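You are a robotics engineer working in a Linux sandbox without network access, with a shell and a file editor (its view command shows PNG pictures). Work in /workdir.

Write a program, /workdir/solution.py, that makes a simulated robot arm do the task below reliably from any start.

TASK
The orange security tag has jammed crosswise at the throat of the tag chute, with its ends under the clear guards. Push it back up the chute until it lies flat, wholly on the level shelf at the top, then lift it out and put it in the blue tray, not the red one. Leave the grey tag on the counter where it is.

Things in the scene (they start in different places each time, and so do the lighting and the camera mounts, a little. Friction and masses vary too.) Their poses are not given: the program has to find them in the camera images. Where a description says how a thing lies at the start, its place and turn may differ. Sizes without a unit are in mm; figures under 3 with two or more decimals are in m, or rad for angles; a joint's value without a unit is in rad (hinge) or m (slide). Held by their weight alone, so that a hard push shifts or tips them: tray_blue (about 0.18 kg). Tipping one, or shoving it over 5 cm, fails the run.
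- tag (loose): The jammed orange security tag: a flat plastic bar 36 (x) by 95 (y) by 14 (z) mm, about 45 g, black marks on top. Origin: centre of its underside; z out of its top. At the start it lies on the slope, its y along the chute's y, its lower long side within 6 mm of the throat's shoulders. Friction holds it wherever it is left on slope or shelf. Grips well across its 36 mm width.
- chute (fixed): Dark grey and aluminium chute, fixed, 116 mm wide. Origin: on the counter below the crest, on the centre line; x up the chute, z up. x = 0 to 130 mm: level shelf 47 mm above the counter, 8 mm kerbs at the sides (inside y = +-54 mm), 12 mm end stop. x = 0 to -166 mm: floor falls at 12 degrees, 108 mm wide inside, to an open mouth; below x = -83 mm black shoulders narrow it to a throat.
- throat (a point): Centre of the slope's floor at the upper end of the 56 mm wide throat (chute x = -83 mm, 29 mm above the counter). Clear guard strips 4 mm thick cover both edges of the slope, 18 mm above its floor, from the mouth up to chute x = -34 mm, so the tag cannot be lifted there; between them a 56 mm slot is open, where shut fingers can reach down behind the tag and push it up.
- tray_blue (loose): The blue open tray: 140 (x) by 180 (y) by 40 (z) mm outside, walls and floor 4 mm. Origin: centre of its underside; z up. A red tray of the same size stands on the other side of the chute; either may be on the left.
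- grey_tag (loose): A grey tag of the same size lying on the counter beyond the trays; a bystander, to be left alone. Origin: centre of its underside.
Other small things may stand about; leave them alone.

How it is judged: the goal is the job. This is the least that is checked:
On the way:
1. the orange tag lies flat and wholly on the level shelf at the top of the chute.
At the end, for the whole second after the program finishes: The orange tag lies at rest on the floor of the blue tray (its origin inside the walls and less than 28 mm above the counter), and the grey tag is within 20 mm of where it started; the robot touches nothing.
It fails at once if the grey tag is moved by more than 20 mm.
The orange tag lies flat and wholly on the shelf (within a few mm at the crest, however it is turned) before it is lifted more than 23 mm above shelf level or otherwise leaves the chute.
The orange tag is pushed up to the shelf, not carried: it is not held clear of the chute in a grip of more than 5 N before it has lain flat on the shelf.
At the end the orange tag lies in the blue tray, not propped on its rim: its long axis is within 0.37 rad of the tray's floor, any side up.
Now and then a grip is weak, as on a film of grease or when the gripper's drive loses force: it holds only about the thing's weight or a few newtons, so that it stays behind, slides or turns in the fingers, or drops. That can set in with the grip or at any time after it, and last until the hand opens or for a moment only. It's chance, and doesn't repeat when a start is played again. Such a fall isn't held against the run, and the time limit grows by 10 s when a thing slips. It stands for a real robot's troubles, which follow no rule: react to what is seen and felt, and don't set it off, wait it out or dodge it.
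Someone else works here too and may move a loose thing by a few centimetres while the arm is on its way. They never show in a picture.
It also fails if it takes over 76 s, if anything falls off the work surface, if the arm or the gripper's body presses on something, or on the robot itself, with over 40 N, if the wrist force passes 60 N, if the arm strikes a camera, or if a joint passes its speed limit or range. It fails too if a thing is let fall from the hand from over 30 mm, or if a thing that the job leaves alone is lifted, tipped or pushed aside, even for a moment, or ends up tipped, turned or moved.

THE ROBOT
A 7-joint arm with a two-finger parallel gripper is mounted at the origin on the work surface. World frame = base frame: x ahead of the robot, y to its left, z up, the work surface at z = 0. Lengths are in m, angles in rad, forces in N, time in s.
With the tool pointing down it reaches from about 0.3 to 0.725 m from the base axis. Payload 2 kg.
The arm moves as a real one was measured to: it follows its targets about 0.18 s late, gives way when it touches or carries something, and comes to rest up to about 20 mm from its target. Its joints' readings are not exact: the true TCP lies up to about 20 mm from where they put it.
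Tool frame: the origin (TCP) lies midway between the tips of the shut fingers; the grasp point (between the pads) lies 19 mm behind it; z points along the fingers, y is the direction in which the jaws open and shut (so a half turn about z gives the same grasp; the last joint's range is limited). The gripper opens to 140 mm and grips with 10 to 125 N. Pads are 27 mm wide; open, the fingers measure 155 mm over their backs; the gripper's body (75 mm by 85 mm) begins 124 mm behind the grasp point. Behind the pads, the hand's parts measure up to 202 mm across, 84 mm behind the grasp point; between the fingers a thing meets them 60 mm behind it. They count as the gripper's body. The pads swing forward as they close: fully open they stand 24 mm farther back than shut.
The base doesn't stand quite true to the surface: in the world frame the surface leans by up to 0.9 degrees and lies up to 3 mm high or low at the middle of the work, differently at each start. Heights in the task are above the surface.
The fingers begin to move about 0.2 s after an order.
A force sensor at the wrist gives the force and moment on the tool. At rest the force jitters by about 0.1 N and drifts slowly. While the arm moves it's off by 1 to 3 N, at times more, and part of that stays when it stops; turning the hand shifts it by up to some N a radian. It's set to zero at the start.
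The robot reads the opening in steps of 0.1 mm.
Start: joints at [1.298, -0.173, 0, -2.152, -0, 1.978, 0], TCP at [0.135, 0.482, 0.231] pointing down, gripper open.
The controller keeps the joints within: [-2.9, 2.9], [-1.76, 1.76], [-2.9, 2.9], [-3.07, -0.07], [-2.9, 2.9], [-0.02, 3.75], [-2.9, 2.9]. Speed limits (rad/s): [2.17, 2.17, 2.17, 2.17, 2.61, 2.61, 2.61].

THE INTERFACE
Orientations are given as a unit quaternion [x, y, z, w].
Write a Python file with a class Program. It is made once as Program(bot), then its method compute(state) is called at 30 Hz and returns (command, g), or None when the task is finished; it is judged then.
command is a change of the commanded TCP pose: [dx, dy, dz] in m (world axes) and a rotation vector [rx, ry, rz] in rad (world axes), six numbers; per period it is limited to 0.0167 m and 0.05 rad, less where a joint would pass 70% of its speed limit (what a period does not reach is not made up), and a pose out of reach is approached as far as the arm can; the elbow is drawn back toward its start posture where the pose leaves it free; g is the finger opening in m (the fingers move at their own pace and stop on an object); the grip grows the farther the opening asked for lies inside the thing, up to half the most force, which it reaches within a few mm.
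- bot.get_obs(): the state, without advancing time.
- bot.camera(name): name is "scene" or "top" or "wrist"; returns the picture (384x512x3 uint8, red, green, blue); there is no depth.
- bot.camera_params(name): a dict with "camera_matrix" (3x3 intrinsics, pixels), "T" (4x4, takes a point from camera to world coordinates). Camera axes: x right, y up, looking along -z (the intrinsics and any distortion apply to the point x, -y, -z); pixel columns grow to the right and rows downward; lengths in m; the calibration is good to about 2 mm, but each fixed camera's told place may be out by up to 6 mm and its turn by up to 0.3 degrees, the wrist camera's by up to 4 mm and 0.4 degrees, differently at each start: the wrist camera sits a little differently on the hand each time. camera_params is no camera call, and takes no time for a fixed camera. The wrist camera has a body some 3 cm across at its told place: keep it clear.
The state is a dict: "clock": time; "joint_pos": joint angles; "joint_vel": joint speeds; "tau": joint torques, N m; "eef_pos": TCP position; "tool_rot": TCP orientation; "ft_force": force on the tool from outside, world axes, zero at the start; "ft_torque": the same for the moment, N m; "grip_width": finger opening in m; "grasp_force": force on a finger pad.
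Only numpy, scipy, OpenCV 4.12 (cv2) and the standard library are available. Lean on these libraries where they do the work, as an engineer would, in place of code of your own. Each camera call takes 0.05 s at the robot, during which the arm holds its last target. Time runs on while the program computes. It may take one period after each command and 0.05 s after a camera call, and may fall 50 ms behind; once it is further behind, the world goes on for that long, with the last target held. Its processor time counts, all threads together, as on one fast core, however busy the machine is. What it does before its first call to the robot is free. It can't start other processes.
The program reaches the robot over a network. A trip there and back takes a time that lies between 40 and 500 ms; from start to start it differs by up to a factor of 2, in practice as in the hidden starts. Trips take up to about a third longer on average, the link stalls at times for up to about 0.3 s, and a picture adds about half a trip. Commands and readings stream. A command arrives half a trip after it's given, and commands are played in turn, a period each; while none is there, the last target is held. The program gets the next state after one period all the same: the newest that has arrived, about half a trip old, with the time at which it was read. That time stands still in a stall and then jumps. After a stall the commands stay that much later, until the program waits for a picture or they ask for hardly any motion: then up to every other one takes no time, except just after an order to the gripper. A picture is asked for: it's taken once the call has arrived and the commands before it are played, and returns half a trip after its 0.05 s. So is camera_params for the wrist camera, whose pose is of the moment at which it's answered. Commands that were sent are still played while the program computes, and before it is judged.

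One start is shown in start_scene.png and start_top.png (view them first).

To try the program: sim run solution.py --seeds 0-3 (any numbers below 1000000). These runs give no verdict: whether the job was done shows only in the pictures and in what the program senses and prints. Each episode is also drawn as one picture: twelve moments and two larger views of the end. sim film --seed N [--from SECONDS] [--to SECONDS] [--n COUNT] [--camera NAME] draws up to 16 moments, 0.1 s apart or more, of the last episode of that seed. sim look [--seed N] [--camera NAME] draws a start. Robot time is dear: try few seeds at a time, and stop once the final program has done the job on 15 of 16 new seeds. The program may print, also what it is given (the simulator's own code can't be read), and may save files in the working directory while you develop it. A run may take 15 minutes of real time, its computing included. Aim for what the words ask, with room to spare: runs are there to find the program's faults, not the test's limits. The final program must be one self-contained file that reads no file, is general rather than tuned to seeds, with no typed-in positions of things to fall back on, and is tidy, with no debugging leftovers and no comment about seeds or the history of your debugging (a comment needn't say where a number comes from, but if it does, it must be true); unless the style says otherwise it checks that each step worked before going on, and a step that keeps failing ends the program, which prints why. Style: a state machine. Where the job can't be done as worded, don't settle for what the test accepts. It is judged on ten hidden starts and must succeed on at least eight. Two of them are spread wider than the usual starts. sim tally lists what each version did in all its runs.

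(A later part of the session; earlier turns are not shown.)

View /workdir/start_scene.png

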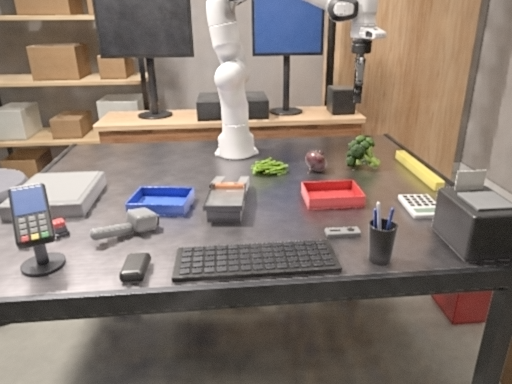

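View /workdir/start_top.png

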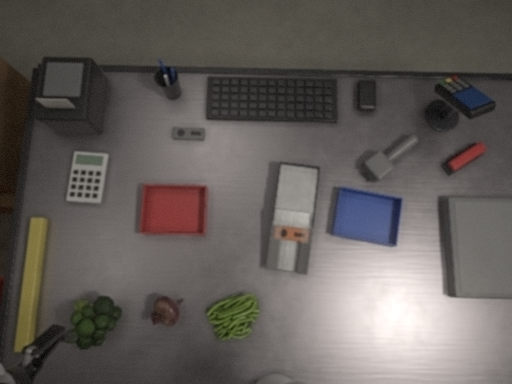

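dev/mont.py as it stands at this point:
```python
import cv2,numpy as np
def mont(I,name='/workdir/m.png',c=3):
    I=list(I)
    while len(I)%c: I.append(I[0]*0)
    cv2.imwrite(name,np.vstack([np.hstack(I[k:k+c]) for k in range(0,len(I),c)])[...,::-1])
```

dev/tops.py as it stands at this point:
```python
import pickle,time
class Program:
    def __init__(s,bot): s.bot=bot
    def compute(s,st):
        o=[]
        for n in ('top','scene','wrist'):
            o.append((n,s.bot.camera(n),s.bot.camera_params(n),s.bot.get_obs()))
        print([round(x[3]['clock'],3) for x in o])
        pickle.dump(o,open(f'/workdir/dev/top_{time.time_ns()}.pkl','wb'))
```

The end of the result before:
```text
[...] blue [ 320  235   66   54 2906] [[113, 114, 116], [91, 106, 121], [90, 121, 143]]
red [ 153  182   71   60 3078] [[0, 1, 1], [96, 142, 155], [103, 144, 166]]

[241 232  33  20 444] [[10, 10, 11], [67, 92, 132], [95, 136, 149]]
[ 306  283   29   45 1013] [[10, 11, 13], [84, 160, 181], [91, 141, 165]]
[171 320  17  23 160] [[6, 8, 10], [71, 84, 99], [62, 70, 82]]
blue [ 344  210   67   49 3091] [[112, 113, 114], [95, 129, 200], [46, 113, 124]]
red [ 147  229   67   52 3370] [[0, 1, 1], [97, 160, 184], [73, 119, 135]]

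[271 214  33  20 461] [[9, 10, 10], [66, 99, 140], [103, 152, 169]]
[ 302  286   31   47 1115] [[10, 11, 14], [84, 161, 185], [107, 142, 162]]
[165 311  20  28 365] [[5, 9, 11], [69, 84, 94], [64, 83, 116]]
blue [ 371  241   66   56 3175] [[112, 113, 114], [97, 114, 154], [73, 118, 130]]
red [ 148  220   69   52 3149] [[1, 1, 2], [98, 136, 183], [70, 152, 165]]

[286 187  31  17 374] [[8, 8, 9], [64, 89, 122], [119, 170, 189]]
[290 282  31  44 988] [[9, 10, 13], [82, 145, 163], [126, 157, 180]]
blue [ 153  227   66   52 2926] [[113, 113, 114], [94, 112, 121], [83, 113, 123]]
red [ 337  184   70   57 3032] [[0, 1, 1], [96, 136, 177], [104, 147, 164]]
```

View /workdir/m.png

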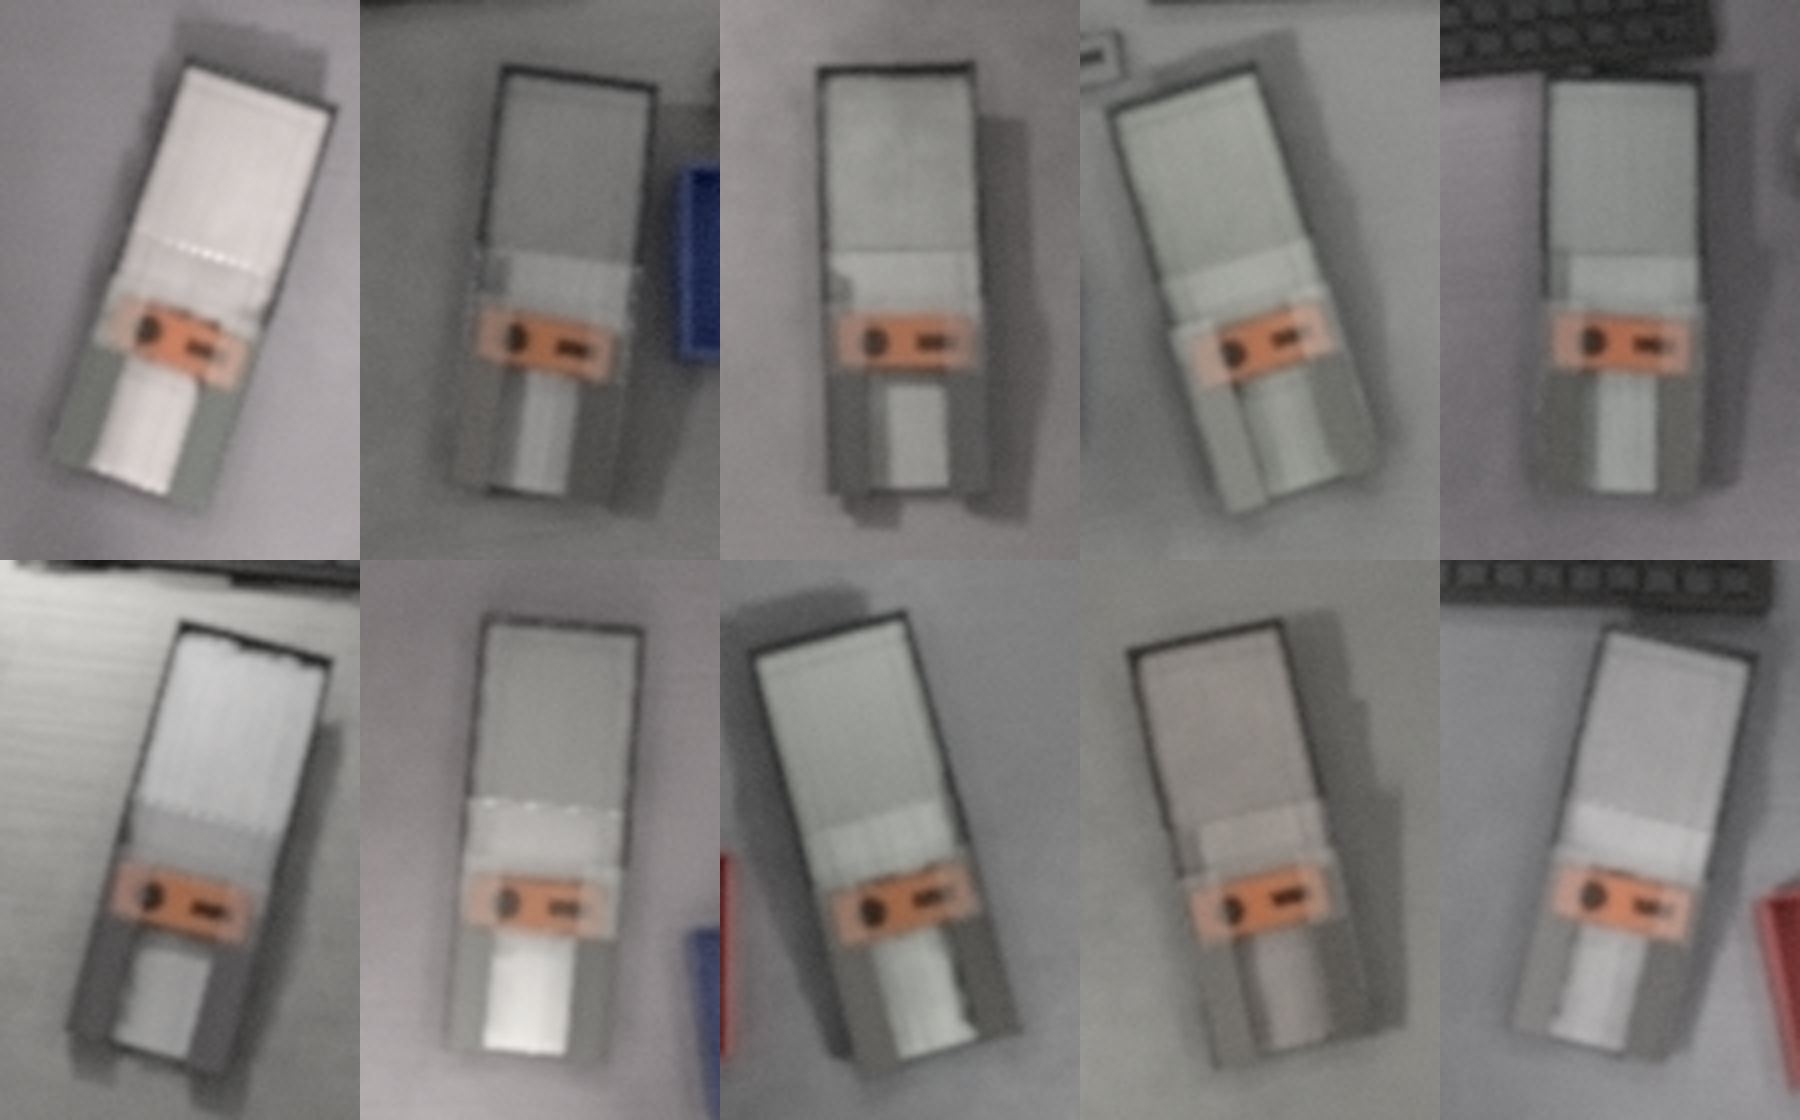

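```bash
cd /workdir; cat > dev/p1.py <<'E'
"""Clear the jammed orange tag: push it up the chute, then put it in the blue tray.

Things are found by fitting their known edges to the pictures. The top camera
gives rough places; the wrist camera gives them again from close by, in the frame
of the arm's own readings, so that the error of those readings cancels. Heights
are confirmed by touch. Program is the state machine.
"""
from collections import deque
from itertools import product

import cv2
import numpy as np
from scipy.optimize import least_squares
from scipy.spatial.transform import Rotation

cv2.setNumThreads(1)

DT = 1 / 30
UP = np.array([0.0, 0.0, 1.0])

# Sizes in m. A pose is [x, y, z, yaw, pitch, roll]; a box's pose is that of its centre.
TAG_SIZE = np.array([0.036, 0.095, 0.014])
TRAY_SIZE = np.array([0.140, 0.180, 0.040])
TRAY_WALL = 0.004
SLOPE = np.radians(12)
SHELF_HEIGHT, SHELF_END, MOUTH_X, THROAT_X = 0.047, 0.130, -0.166, -0.083
CHUTE_HALF, INSIDE_HALF, SLOT_HALF = 0.058, 0.054, 0.028
KERB_HEIGHT, STOP_HEIGHT, GUARD_HEIGHT = 0.008, 0.012, 0.018
PAD_HALF_WIDTH, PAD_THICKNESS, PAD_LENGTH = 0.0135, 0.0075, 0.065
FULL_OPENING = 0.140


# ---------------------------------------------------------------- geometry

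def axes_of(pose):
    return Rotation.from_euler("ZYX", pose[3:]).as_matrix()


def to_world(pose, points):
    return np.asarray(points) @ axes_of(pose).T + pose[:3]


def to_local(pose, points):
    return (np.asarray(points) - pose[:3]) @ axes_of(pose)


def level_pose(position, yaw):
    return np.array([*position, yaw, 0.0, 0.0])


def box_corners(size):
    return np.array(list(product((-0.5, 0.5), repeat=3))) * size


def floor_height(x):
    """Height of the chute's floor above the counter at chute x."""
    return SHELF_HEIGHT + min(x, 0.0) * np.tan(SLOPE)


def pad_setback(opening):
    """How far the fingertips stand behind the TCP at this opening."""
    return 0.024 * (opening / FULL_OPENING) ** 2.4


def tool_frame(state):
    frame = np.eye(4)
    frame[:3, :3] = Rotation.from_quat(state["tool_rot"]).as_matrix()
    frame[:3, 3] = state["eef_pos"]
    return frame


# ---------------------------------------------------------------- pictures

class View:
    """A picture with its camera, and the feature images that edges are sought in."""

    def __init__(self, image, matrix, frame):
        self.image, self.matrix, self.frame = image, np.asarray(matrix), np.asarray(frame)
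        self.eye = self.frame[:3, 3]
        self.hidden = np.zeros(image.shape[:2], np.uint8)
        grey_world = np.median(image[::8, ::8].reshape(-1, 3), axis=0) + 1.0
        rgb = image.astype(np.float32) * (grey_world.mean() / grey_world).astype(np.float32)
        self.hue, self.saturation, self.value = cv2.split(cv2.cvtColor(rgb, cv2.COLOR_RGB2HSV))
        red, green, blue = cv2.split(rgb)
        self.features = {
            "light": np.log(cv2.cvtColor(rgb, cv2.COLOR_RGB2GRAY) + 15),
            "orange": np.clip((red - blue) / (self.value + 60), 0, 0.3) * 3,
            "blue": np.clip((blue - red) / (self.value + 30), 0, 0.4) * 2.5,
        }

    def mask(self, colour):
        low, high, saturation = {"orange": (11, 36, 0.17), "blue": (205, 250, 0.28)}[colour]
        return ((self.hue > low) & (self.hue < high) & (self.saturation > saturation)
                & (self.value > 35)).astype(np.uint8)

    def project(self, points):
        rays = (np.asarray(points) - self.eye) @ self.frame[:3, :3] * [1, -1, -1]
        return (rays / rays[..., 2:]) @ self.matrix[:2].T

    def on_plane(self, pixels, z):
        pixels = np.asarray(pixels, float).reshape(-1, 2)
        rays = np.c_[pixels, np.ones(len(pixels))] @ np.linalg.inv(self.matrix).T
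        rays = rays * [1, -1, -1] @ self.frame[:3, :3].T
        return self.eye + rays * (z - self.eye[2]) / rays[:, 2:]

    def hide(self, points):
        """Leave the outline of these points out of the search for edges."""
        hull = cv2.convexHull(self.project(points).round().astype(np.int32))
        cv2.fillConvexPoly(self.hidden, hull, 1)

    def hide_hand(self, tool, opening):
        half = opening / 2
        for side in (-1, 1):
            pad = list(product((-0.017, 0.017), (side * (half - 0.002), side * (half + 0.012)),
                               (0.002 - pad_setback(opening), -0.07)))
            links = list(product((-0.018, 0.018), (side * half, side * (half + 0.045)), (-0.06,)))
            links += product((-0.022, 0.022), (0.0, side * 0.1), (-0.14,))
            for part in (pad, links):
                self.hide(np.array(part) @ tool[:3, :3].T + tool[:3, 3])

    def visible(self, pixels):
        height, width = self.hidden.shape
        u, v = pixels.round().astype(int).T
        inside = (u > 3) & (u < width - 4) & (v > 3) & (v < height - 4)
        return inside & (self.hidden[v.clip(0, height - 1), u.clip(0, width - 1)] == 0)

    def blobs(self, colour, z, min_area):
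        """The patches of a colour as rectangles on the level z: (pose, width, length)."""
        mask = cv2.morphologyEx(self.mask(colour), cv2.MORPH_OPEN, np.ones((2, 2), np.uint8),
                                anchor=(0, 0))
        mask = cv2.morphologyEx(mask, cv2.MORPH_CLOSE, np.ones((5, 5), np.uint8))
        found = []
        for contour in cv2.findContours(mask, cv2.RETR_EXTERNAL, cv2.CHAIN_APPROX_SIMPLE)[0]:
            if cv2.contourArea(contour) < 40:
                continue
            outline = self.on_plane(contour, z)[:, :2].astype(np.float32)
            centre, (a, b), angle = cv2.minAreaRect(outline)
            if cv2.contourArea(outline) > min_area:
                yaw = np.radians(angle) + (np.pi / 2 if a > b else 0.0)
                found.append((level_pose([*centre, z], yaw), min(a, b), max(a, b)))
        return found


# ---------------------------------------------------------------- edge models
# A model gives, for a pose and a view, edges (start, end, signed) in its own frame.
# Across a signed edge the feature is higher on the left; otherwise on either side.

def box_outline(size):
    corners = box_corners(size)

    def edges(pose, view):
        pixels = view.project(to_world(pose, corners)).astype(np.float32)
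        ring = corners[cv2.convexHull(pixels, clockwise=True, returnPoints=False).ravel()]
        return [(a, b, True) for a, b in zip(ring, np.roll(ring, -1, axis=0))]
    return edges


def chute_edges(pose, view):
    """Where the bright floor meets the dark kerbs, shoulders and end stop."""
    eye = to_local(pose, view.eye)

    def point(x, y, above=0.0):
        return np.array([x, y, floor_height(x) + above])

    edges = []
    for side in (-1, 1):
        kerb = KERB_HEIGHT if side * eye[1] > INSIDE_HALF else 0.0
        shoulder = GUARD_HEIGHT if side * eye[1] > SLOT_HALF else 0.0
        for x0, x1, y, above in ((0.004, SHELF_END - 0.008, INSIDE_HALF, kerb),
                                 (MOUTH_X + 0.004, THROAT_X - 0.008, SLOT_HALF, shoulder)):
            ends = point(x0, side * y, above), point(x1, side * y, above)
            edges.append((*ends[::-side], True))
        outer = (point(x, side * CHUTE_HALF, KERB_HEIGHT) for x in (0.004, SHELF_END))
        edges.append((*tuple(outer)[::side], True))
    stop = STOP_HEIGHT if eye[0] > SHELF_END else 0.0
    edges.append((point(SHELF_END, -0.05, stop), point(SHELF_END, 0.05, stop), True))
    edges.append((point(0.0, -0.045), point(0.0, 0.045), False))
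    edges.append((point(MOUTH_X, -0.024), point(MOUTH_X, 0.024), False))
    return edges


def open_pad_edges(pose, view):
    """The outlines of the fully open fingertips, in the tool frame."""
    tip, edges = -pad_setback(FULL_OPENING), []
    for side in (-1, 1):
        inner, back = side * FULL_OPENING / 2, side * (FULL_OPENING / 2 + PAD_THICKNESS)
        near, far = -PAD_HALF_WIDTH, PAD_HALF_WIDTH
        ring = np.array([(near, back, tip - 0.035), (near, back, tip), (near, inner, tip),
                         (far, inner, tip), (far, inner, tip - 0.035)])
        edges += [(a, b, False) for a, b in zip(ring, ring[1:])]
    return edges


# ---------------------------------------------------------------- edge fitting

def edge_samples(model, pose, view, spacing):
    """Visible points along a model's edges: places, pixels, left normals, signedness."""
    places, directions, signed = [], [], []
    for a, b, sign in model(pose, view):
        count = max(1, round(np.linalg.norm(b - a) / spacing))
        places += [a + (b - a) * (i + 0.5) / count for i in range(count)]
        directions += [(b - a) / np.linalg.norm(b - a)] * count
        signed += [sign] * count
    places = np.array(places)
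    pixels = view.project(to_world(pose, places))
    along = view.project(to_world(pose, places + 0.001 * np.array(directions))) - pixels
    normals = along[:, ::-1] * [1, -1] / np.linalg.norm(along, axis=1, keepdims=True)
    keep = view.visible(pixels)
    return places[keep], pixels[keep], normals[keep], np.array(signed)[keep]


def search_pose(view, feature, model, guesses, reach, step):
    """Slide each guess over the picture by up to `reach` pixels; return the best placed."""
    smooth = cv2.GaussianBlur(view.features[feature], (0, 0), 0.7 * step)
    gx, gy = (cv2.copyMakeBorder(cv2.Sobel(smooth, -1, *d, scale=step / 8), *[reach] * 4,
                                 cv2.BORDER_CONSTANT) for d in ((1, 0), (0, 1)))
    shifts = np.array(list(product(range(-reach, reach + 1, step), repeat=2)))
    best_score, best = -np.inf, guesses[0]
    for guess in guesses:
        places, pixels, normals, signed = edge_samples(model, guess, view, 0.01)
        if len(places) < 8:
            continue
        u, v = (pixels.round().astype(int) + reach + shifts[:, None]).transpose(2, 0, 1)
        slope = np.tanh(12 * (gx[v, u] * normals[:, 0] + gy[v, u] * normals[:, 1]))
        scores = np.where(signed, slope, abs(slope)).mean(axis=1)
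        if scores.max() > best_score:
            middle = to_world(guess, places.mean(axis=0))
            moved = view.on_plane(view.project(middle) + shifts[scores.argmax()], middle[2])[0]
            best_score, best = scores.max(), guess + np.r_[moved - middle, 0, 0, 0]
    return best


def match_edges(view, feature, model, pose, reach, spacing):
    """Seek each edge point's step along its normal: places, pixels found, normals, weights."""
    places, pixels, normals, signed = edge_samples(model, pose, view, spacing)
    if not len(places):
        return places, pixels, normals, np.zeros(0)
    across = np.arange(-reach - 1, reach + 1.01, 0.5)
    profile = 0.0
    for offset in (-2, -1, 0, 1, 2):
        centres = pixels + offset * normals[:, ::-1] * [1, -1]
        grid = (centres[:, None] + across[:, None] * normals[:, None]).astype(np.float32)
        profile += cv2.remap(view.features[feature], grid, None, cv2.INTER_LINEAR,
                             borderMode=cv2.BORDER_REPLICATE) / 5
    step, across = profile[:, 4:] - profile[:, :-4], across[2:-2]
    step = np.where(signed[:, None], step, abs(step)).clip(0)
    peak = across[(step * np.exp(-0.5 * (across / reach) ** 2)).argmax(axis=1)]
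    near = step ** 2 * (abs(across - peak[:, None]) <= 1) + 1e-9
    peak = near @ across / near.sum(axis=1)
    weights = np.tanh(step.max(axis=1) / 0.12)
    return places, pixels + peak[:, None] * normals, normals, weights


def fit_pose(views, feature, model, guess, sigma, reaches=(6, 4, 3, 2), spacing=0.006):
    """Refine a pose, known to within `sigma`, until the model's edges meet the pictures'.

    Returns the pose and its support: the share of the visible edges found in place.
    """
    sigma = np.asarray(sigma, float)

    def misses(pose, matches):
        axes = axes_of(pose)
        return np.concatenate([
            ((view.project(places @ axes.T + pose[:3]) - found) * normals).sum(axis=1)
            for view, (places, found, normals, _) in zip(views, matches)])

    def measure(pose, reach):
        matches = [match_edges(view, feature, model, pose, reach, spacing) for view in views]
        return matches, np.concatenate([match[3] for match in matches])

    change = np.zeros(6)
    for reach in reaches:
        matches, weights = measure(guess + change * sigma, reach)
        if len(weights) < 8:
            return guess, 0.0

        def residuals(change):
            miss = misses(guess + change * sigma, matches) / (reach / 3)
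            return np.r_[weights * np.arcsinh(miss) * reach / 3, change]
        change = least_squares(residuals, change, method="lm", max_nfev=35).x
    pose = guess + change * sigma
    matches, weights = measure(pose, 4)
    if len(weights) < 8:
        return guess, 0.0
    return pose, float(np.mean(weights * (abs(misses(pose, matches)) < 1.5)))
E
cat > dev/t1.py <<'E'
import sys,pickle,glob,time; sys.path.insert(0,'/workdir/dev')
from p1 import *; from mont import mont
np.set_printoptions(precision=4,suppress=True,linewidth=200)
def draw(v,items,s=2):
    im=cv2.resize(v.image,None,fx=s,fy=s,interpolation=cv2.INTER_CUBIC)
    im[cv2.resize(v.hidden,None,fx=s,fy=s)>0,1]+=30
    for m,p in items:
        for a,b,_ in m(p,v):
            q=((v.project(to_world(p,[a,b]))+.5)*s-.5)*16
            cv2.line(im,tuple(q[0].astype(int)),tuple(q[1].astype(int)),(0,255,0),1,cv2.LINE_AA,4)
    return im
if __name__=='__main__':
  log,pics=pickle.load(open(glob.glob('dev/ex_*.pkl')[0],'rb'))
  sets=[pickle.load(open(f,'rb')) for f in sorted(glob.glob('dev/top_*.pkl'))]+[[pics[2],pics[0],pics[1]]]
  O=[];O2=[]
  for o in sets:
    t=time.time()
    n,im,cp,st=o[0]; v=View(im,cp['camera_matrix'],cp['T'])
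    B=v.blobs('orange',.047,6e-4); print([(p[:2].round(2),round(w,3),round(l,3)) for p,w,l in B])
    p,w,l=min(B,key=lambda b:abs(b[1]-.038)*2+abs(b[2]-.095))
    res=[]
    for flip in (0,np.pi):
        G=[level_pose(to_world(level_pose([*p[:2],0],p[3]+flip+d),[.065,0,0]),p[3]+flip+d) for d in np.radians([-6,-3,0,3,6])]
        g=search_pose(v,'light',chute_edges,G,5,1)
        res.append(fit_pose([v],'light',chute_edges,g,[.01,.01,.002,.1,.005,.005],(2,2),.012))
    c,s=max(res,key=lambda r:r[1]); print('chute',c,[round(r[1],2) for r in res],to_local(c,p[:3]))
    B=v.blobs('blue',.03,4e-3); print([(p[:2].round(2),round(w,3),round(l,3)) for p,w,l in B])
    p,w,l=min(B,key=lambda b:abs(b[1]-.14)+abs(b[2]-.18)); p[2]=.02
    tr,s=fit_pose([v],'blue',box_outline(TRAY_SIZE),p,[.01,.01,.002,.1,.005,.005],(3,2),.012); print('tray',tr,s,time.time()-t)
    O.append(draw(v,[(chute_edges,c),(box_outline(TRAY_SIZE),tr)])[220:620,200:900])
    n,im,cp,st=o[2]; X=np.linalg.inv(tool_frame(st))@cp['T']; v=View(im,cp['camera_matrix'],X)
    G=[level_pose([0,0,z],0) for z in (-.004,-.002,0,.002,.004)]
    g=search_pose(v,'light',open_pad_edges,G,12,1)
    f,s=fit_pose([v],'light',open_pad_edges,g,[.004,.004,.004,.005,1e-4,1e-4],(3,2),.004); print('pads',f,s,X[:3,3]); 
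    O2.append(draw(v,[(open_pad_edges,f)])[340:700])
  mont(O);mont(O2,'/workdir/m2.png',2)
  O=[]
  for n,im,cp,st in pics[3:]:
    if n!='wrist':continue
    t=time.time()
    v=View(im,cp['camera_matrix'],cp['T']); v.hide_hand(tool_frame(st),st['grip_width'])
    G=[c+[0,0,z,y,0,0] for z in (-.016,0,.016) for y in (-.03,0,.03)]
    g=search_pose(v,'light',chute_edges,G,45,3)
    cc,s=fit_pose([v],'light',chute_edges,g,[.01,.01,.01,.05,.01,.01])
    p,w,l=min(v.blobs('orange',.047+cc[2],6e-4),key=lambda b:np.linalg.norm(b[0][:2]-cc[:2]))
    p[2]-=.007;p[3]=cc[3];p[4]=-SLOPE
    tg,s2=fit_pose([v],'orange',box_outline(TAG_SIZE),p,[.01,.01,.01,.1,.02,.02])
    print(st['eef_pos'],cc,round(s,2),to_local(cc,tg[:3]),(tg[3]-cc[3]).round(3),round(s2,2),round(time.time()-t,2))
    O.append(draw(v,[(chute_edges,cc),(box_outline(TAG_SIZE),tg)]))
  mont([O[i] for i in (0,2,4,5,8,9)],'/workdir/m3.png',2)
E
python3 dev/t1.py
```

View /workdir/m3.png

View /workdir/m2.png

```text
[(array([0.23, 0.31]), 0.046, 0.068), (array([ 0.26, -0.08]), 0.076, 0.115), (array([0.35, 0.76]), 0.03, 0.075), (array([ 0.49, -0.05]), 0.042, 0.076), (array([0.75, 0.79]), 0.144, 0.53)]
chute [ 0.553  -0.0648  0.0005  6.0314 -0.0003 -0.0003] [0.21, 0.81] [-0.0616 -0.0019  0.0465]
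[(array([0.56, 0.41]), 0.147, 0.19), (array([ 0.87, -0.58]), 0.071, 0.104)]
tray [0.5593 0.411  0.0181 3.1143 0.0008 0.0004] 0.887161374092102 0.058789968490600586
pads [ 0.0011 -0.0008 -0.0004 -0.0008 -0.     -0.    ] 0.4774976968765259 [-0.0684 -0.007  -0.2247]
[(array([0.24, 0.31]), 0.035, 0.071), (array([ 0.27, -0.07]), 0.08, 0.121), (array([0.56, 0.78]), 0.042, 0.117), (array([ 0.52, -0.1 ]), 0.043, 0.093), (array([0.8 , 0.78]), 0.054, 0.281)]
chute [ 0.5788 -0.1191 -0.0002  6.0387 -0.0001  0.0002] [0.16, 0.81] [-0.0633  0.0052  0.0472]
[(array([ 0.56, -0.3 ]), 0.147, 0.196), (array([ 0.88, -0.58]), 0.071, 0.098)]
tray [ 0.5574 -0.2993  0.0196  3.0084  0.0003  0.0002] 0.9914014339447021 0.044940948486328125
pads [ 0.0043  0.0001  0.0026 -0.0007  0.      0.    ] 0.5140137672424316 [-0.0684 -0.007  -0.2247]
[(array([0.23, 0.31]), 0.04, 0.063), (array([ 0.26, -0.08]), 0.079, 0.124), (array([0.5 , 0.02]), 0.042, 0.087), (array([0.75, 0.79]), 0.126, 0.531)]
chute [ 0.5658  0.0168 -0.0004  0.0503 -0.0003  0.0004] [0.89, 0.16] [-0.0633  0.0048  0.0475]
[(array([ 0.55, -0.27]), 0.142, 0.19), (array([ 0.87, -0.59]), 0.074, 0.102)]
tray [ 0.5502 -0.2678  0.019   0.0097 -0.0004  0.0002] 0.9897803664207458 0.04244828224182129
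pads [ 0.0011 -0.0002 -0.0033  0.0016 -0.      0.    ] 0.5349621772766113 [-0.0684 -0.007  -0.2247]
[(array([0.23, 0.32]), 0.038, 0.073), (array([ 0.26, -0.07]), 0.08, 0.118), (array([0.35, 0.77]), 0.033, 0.067), (array([0.52, 0.15]), 0.044, 0.084), (array([0.72, 0.78]), 0.087, 0.483)]
chute [ 0.5733  0.164  -0.0005  0.2484  0.0001 -0.0001] [0.75, 0.16] [-0.0605 -0.0017  0.0475]
[(array([0.52, 0.39]), 0.146, 0.187), (array([ 0.87, -0.57]), 0.072, 0.102)]
tray [ 0.5192  0.3849  0.0186 -0.0045 -0.0006 -0.0003] 0.9597538113594055 0.05163121223449707
pads [0.0028 0.0004 0.0023 0.005  0.     0.    ] 0.7044324278831482 [-0.0684 -0.007  -0.2247]
[(array([0.23, 0.3 ]), 0.043, 0.071), (array([ 0.26, -0.07]), 0.078, 0.114), (array([ 0.57, -0.07]), 0.042, 0.093), (array([0.65, 0.77]), 0.046, 0.188), (array([0.83, 0.78]), 0.05, 0.14)]
chute [ 0.6275 -0.0832 -0.0002  6.1486 -0.0003  0.0004] [0.16, 0.85] [-0.0624  0.0018  0.0473]
[(array([ 0.55, -0.33]), 0.143, 0.196), (array([ 0.86, -0.58]), 0.072, 0.106)]
tray [ 0.5441 -0.3323  0.0196  3.0398  0.0005  0.0003] 0.9888340830802917 0.04407787322998047
pads [-0.0018 -0.0019 -0.001  -0.0024 -0.     -0.    ] 0.633638322353363 [-0.0684 -0.007  -0.2247]
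[(array([ 0.26, -0.08]), 0.079, 0.125), (array([0.53, 0.07]), 0.044, 0.094), (array([0.76, 0.8 ]), 0.153, 0.57)]
chute [ 0.5912  0.048  -0.0002  6.1307 -0.0002 -0.0003] [0.23, 0.84] [-0.0632  0.0078  0.0472]
[(array([0.4 , 0.38]), 0.145, 0.191), (array([ 0.88, -0.58]), 0.07, 0.105)]
tray [0.3923 0.382  0.0196 3.0511 0.0003 0.0003] 0.9936365485191345 0.04820990562438965
pads [ 0.0012  0.     -0.004   0.0021 -0.      0.    ] 0.6241897940635681 [-0.0684 -0.007  -0.2247]
[(array([0.23, 0.31]), 0.043, 0.068), (array([0.47, 0.01]), 0.037, 0.062)]
chute [ 0.5381 -0.0001  0.0003  6.2131  0.0005 -0.0002] [0.19, 0.89] [-0.0644  0.002   0.0467]
[(array([ 0.4, -0.2]), 0.139, 0.182), (array([ 0.87, -0.58]), 0.072, 0.098)]
tray [ 0.4018 -0.2015  0.0183  0.1492 -0.0001  0.    ] 0.9583194851875305 0.04522538185119629
pads [ 0.0017 -0.0026 -0.0039  0.0002 -0.     -0.    ] 0.466472864151001 [-0.0684 -0.007  -0.2247]
[(array([0.23, 0.3 ]), 0.04, 0.074), (array([ 0.26, -0.08]), 0.075, 0.112), (array([0.45, 0.08]), 0.043, 0.097), (array([0.53, 0.76]), 0.033, 0.037), (array([0.79, 0.76]), 0.037, 0.059), (array([1.25, 0.71]), 0.014, 0.16)]
chute [ 0.5079  0.0853  0.0002  0.1617 -0.0005  0.0001] [0.92, 0.23] [-0.0609 -0.0005  0.0468]
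[(array([ 0.44, -0.26]), 0.138, 0.188), (array([ 0.87, -0.59]), 0.068, 0.1)]
tray [ 0.4361 -0.2647  0.0181  3.0456  0.0011 -0.0006] 0.960135817527771 0.04573535919189453
pads [-0.0003  0.0001 -0.0036  0.0007  0.      0.    ] 0.6024330258369446 [-0.0684 -0.007  -0.2247]
[(array([0.24, 0.31]), 0.041, 0.076), (array([ 0.27, -0.07]), 0.081, 0.116), (array([ 0.5, -0. ]), 0.045, 0.093), (array([0.73, 0.77]), 0.086, 0.476)]
chute [ 0.5627 -0.0004 -0.0004  0.185  -0.0002  0.0004] [0.8, 0.19] [-0.0609  0.0079  0.0474]
[(array([ 0.37, -0.32]), 0.142, 0.192), (array([ 0.88, -0.58]), 0.068, 0.104)]
tray [ 0.3621 -0.3232  0.019   2.971   0.0013 -0.0001] 0.9905841946601868 0.043747663497924805
pads [-0.0003 -0.0025 -0.0032  0.0053 -0.      0.    ] 0.49304986000061035 [-0.0684 -0.007  -0.2247]
[(array([ 0.26, -0.07]), 0.082, 0.115), (array([0.36, 0.76]), 0.016, 0.056), (array([ 0.56, -0.06]), 0.042, 0.094), (array([0.74, 0.77]), 0.089, 0.478)]
chute [ 0.6199 -0.0766 -0.0003  6.069  -0.0001  0.0004] [0.16, 0.83] [-0.0624  0.0021  0.0473]
[(array([0.39, 0.26]), 0.139, 0.181), (array([ 0.86, -0.58]), 0.073, 0.101)]
tray [ 0.3906  0.2595  0.0184  3.0675 -0.     -0.0002] 0.9475648999214172 0.05253291130065918
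pads [0.003  0.0009 0.0026 0.0035 0.     0.    ] 0.4304485619068146 [-0.0684 -0.007  -0.2247]
[(array([0.24, 0.31]), 0.04, 0.074), (array([ 0.26, -0.07]), 0.084, 0.115), (array([0.55, 0.04]), 0.045, 0.098), (array([0.73, 0.77]), 0.071, 0.474)]
chute [ 0.6047  0.0166  0.0002  5.9999 -0.0003 -0.0004] [0.2, 0.85] [-0.0634  0.0079  0.0468]
[(array([ 0.44, -0.26]), 0.143, 0.187), (array([ 0.88, -0.58]), 0.071, 0.105)]
tray [ 0.4409 -0.2656  0.0186  2.9489  0.0011 -0.0001] 0.9763268232345581 0.049626827239990234
pads [ 0.004  -0.0036  0.0021  0.0022 -0.     -0.    ] 0.5543298721313477 [-0.0684 -0.007  -0.2247]
[0.5383 0.0338 0.2265] [ 0.6112  0.0064  0.0125  5.9783 -0.018   0.0032] 0.88 [-0.065   0.004   0.0334] 0.024 0.94 0.06
[0.5383 0.0333 0.2262] [ 0.6113  0.0062  0.0127  5.9788 -0.0176  0.0029] 0.88 [-0.065   0.0041  0.0288] 0.021 0.93 0.06
[0.5729 0.0335 0.1567] [ 0.6102  0.008   0.0119  5.9802 -0.0242  0.0033] 0.94 [-0.0673  0.0035  0.0213] 0.018 0.95 0.06
[0.5421 0.0352 0.1153] [ 0.61    0.0091  0.0126  5.9838 -0.0184  0.0051] 0.92 [-0.066   0.0049  0.0231] 0.014 0.94 0.05
[0.5118 0.0354 0.0749] [ 0.6094  0.0106  0.0115  5.9869 -0.006   0.0033] 0.95 [-0.0644  0.0053  0.03  ] 0.008 0.82 0.04
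[0.6614 0.0348 0.086 ] [ 0.6079  0.0092  0.012   5.9839 -0.0119 -0.0041] 0.83 [-0.0702  0.003   0.0246] 0.031 0.83 0.07
[0.6664 0.0357 0.1422] [ 0.6119  0.0073  0.0128  5.9773 -0.0089  0.0015] 0.72 [-0.0734  0.0023  0.022 ] 0.02 0.84 0.07
[0.6664 0.0358 0.1422] [ 0.6121  0.0072  0.012   5.9779 -0.0136  0.0021] 0.75 [-0.0741  0.0021  0.0215] 0.019 0.88 0.06
[0.6663 0.0359 0.1422] [0.6084 0.0082 0.0128 5.9789 0.0014 0.0013] 0.83 [-0.0708  0.0022  0.0191] 0.02 0.88 0.07
[0.5845 0.0346 0.1561] [0.6123 0.0036 0.0058 5.9722 0.0066 0.001 ] 0.65 [-0.0649  0.0054  0.0413] 0.023 0.95 0.05
```

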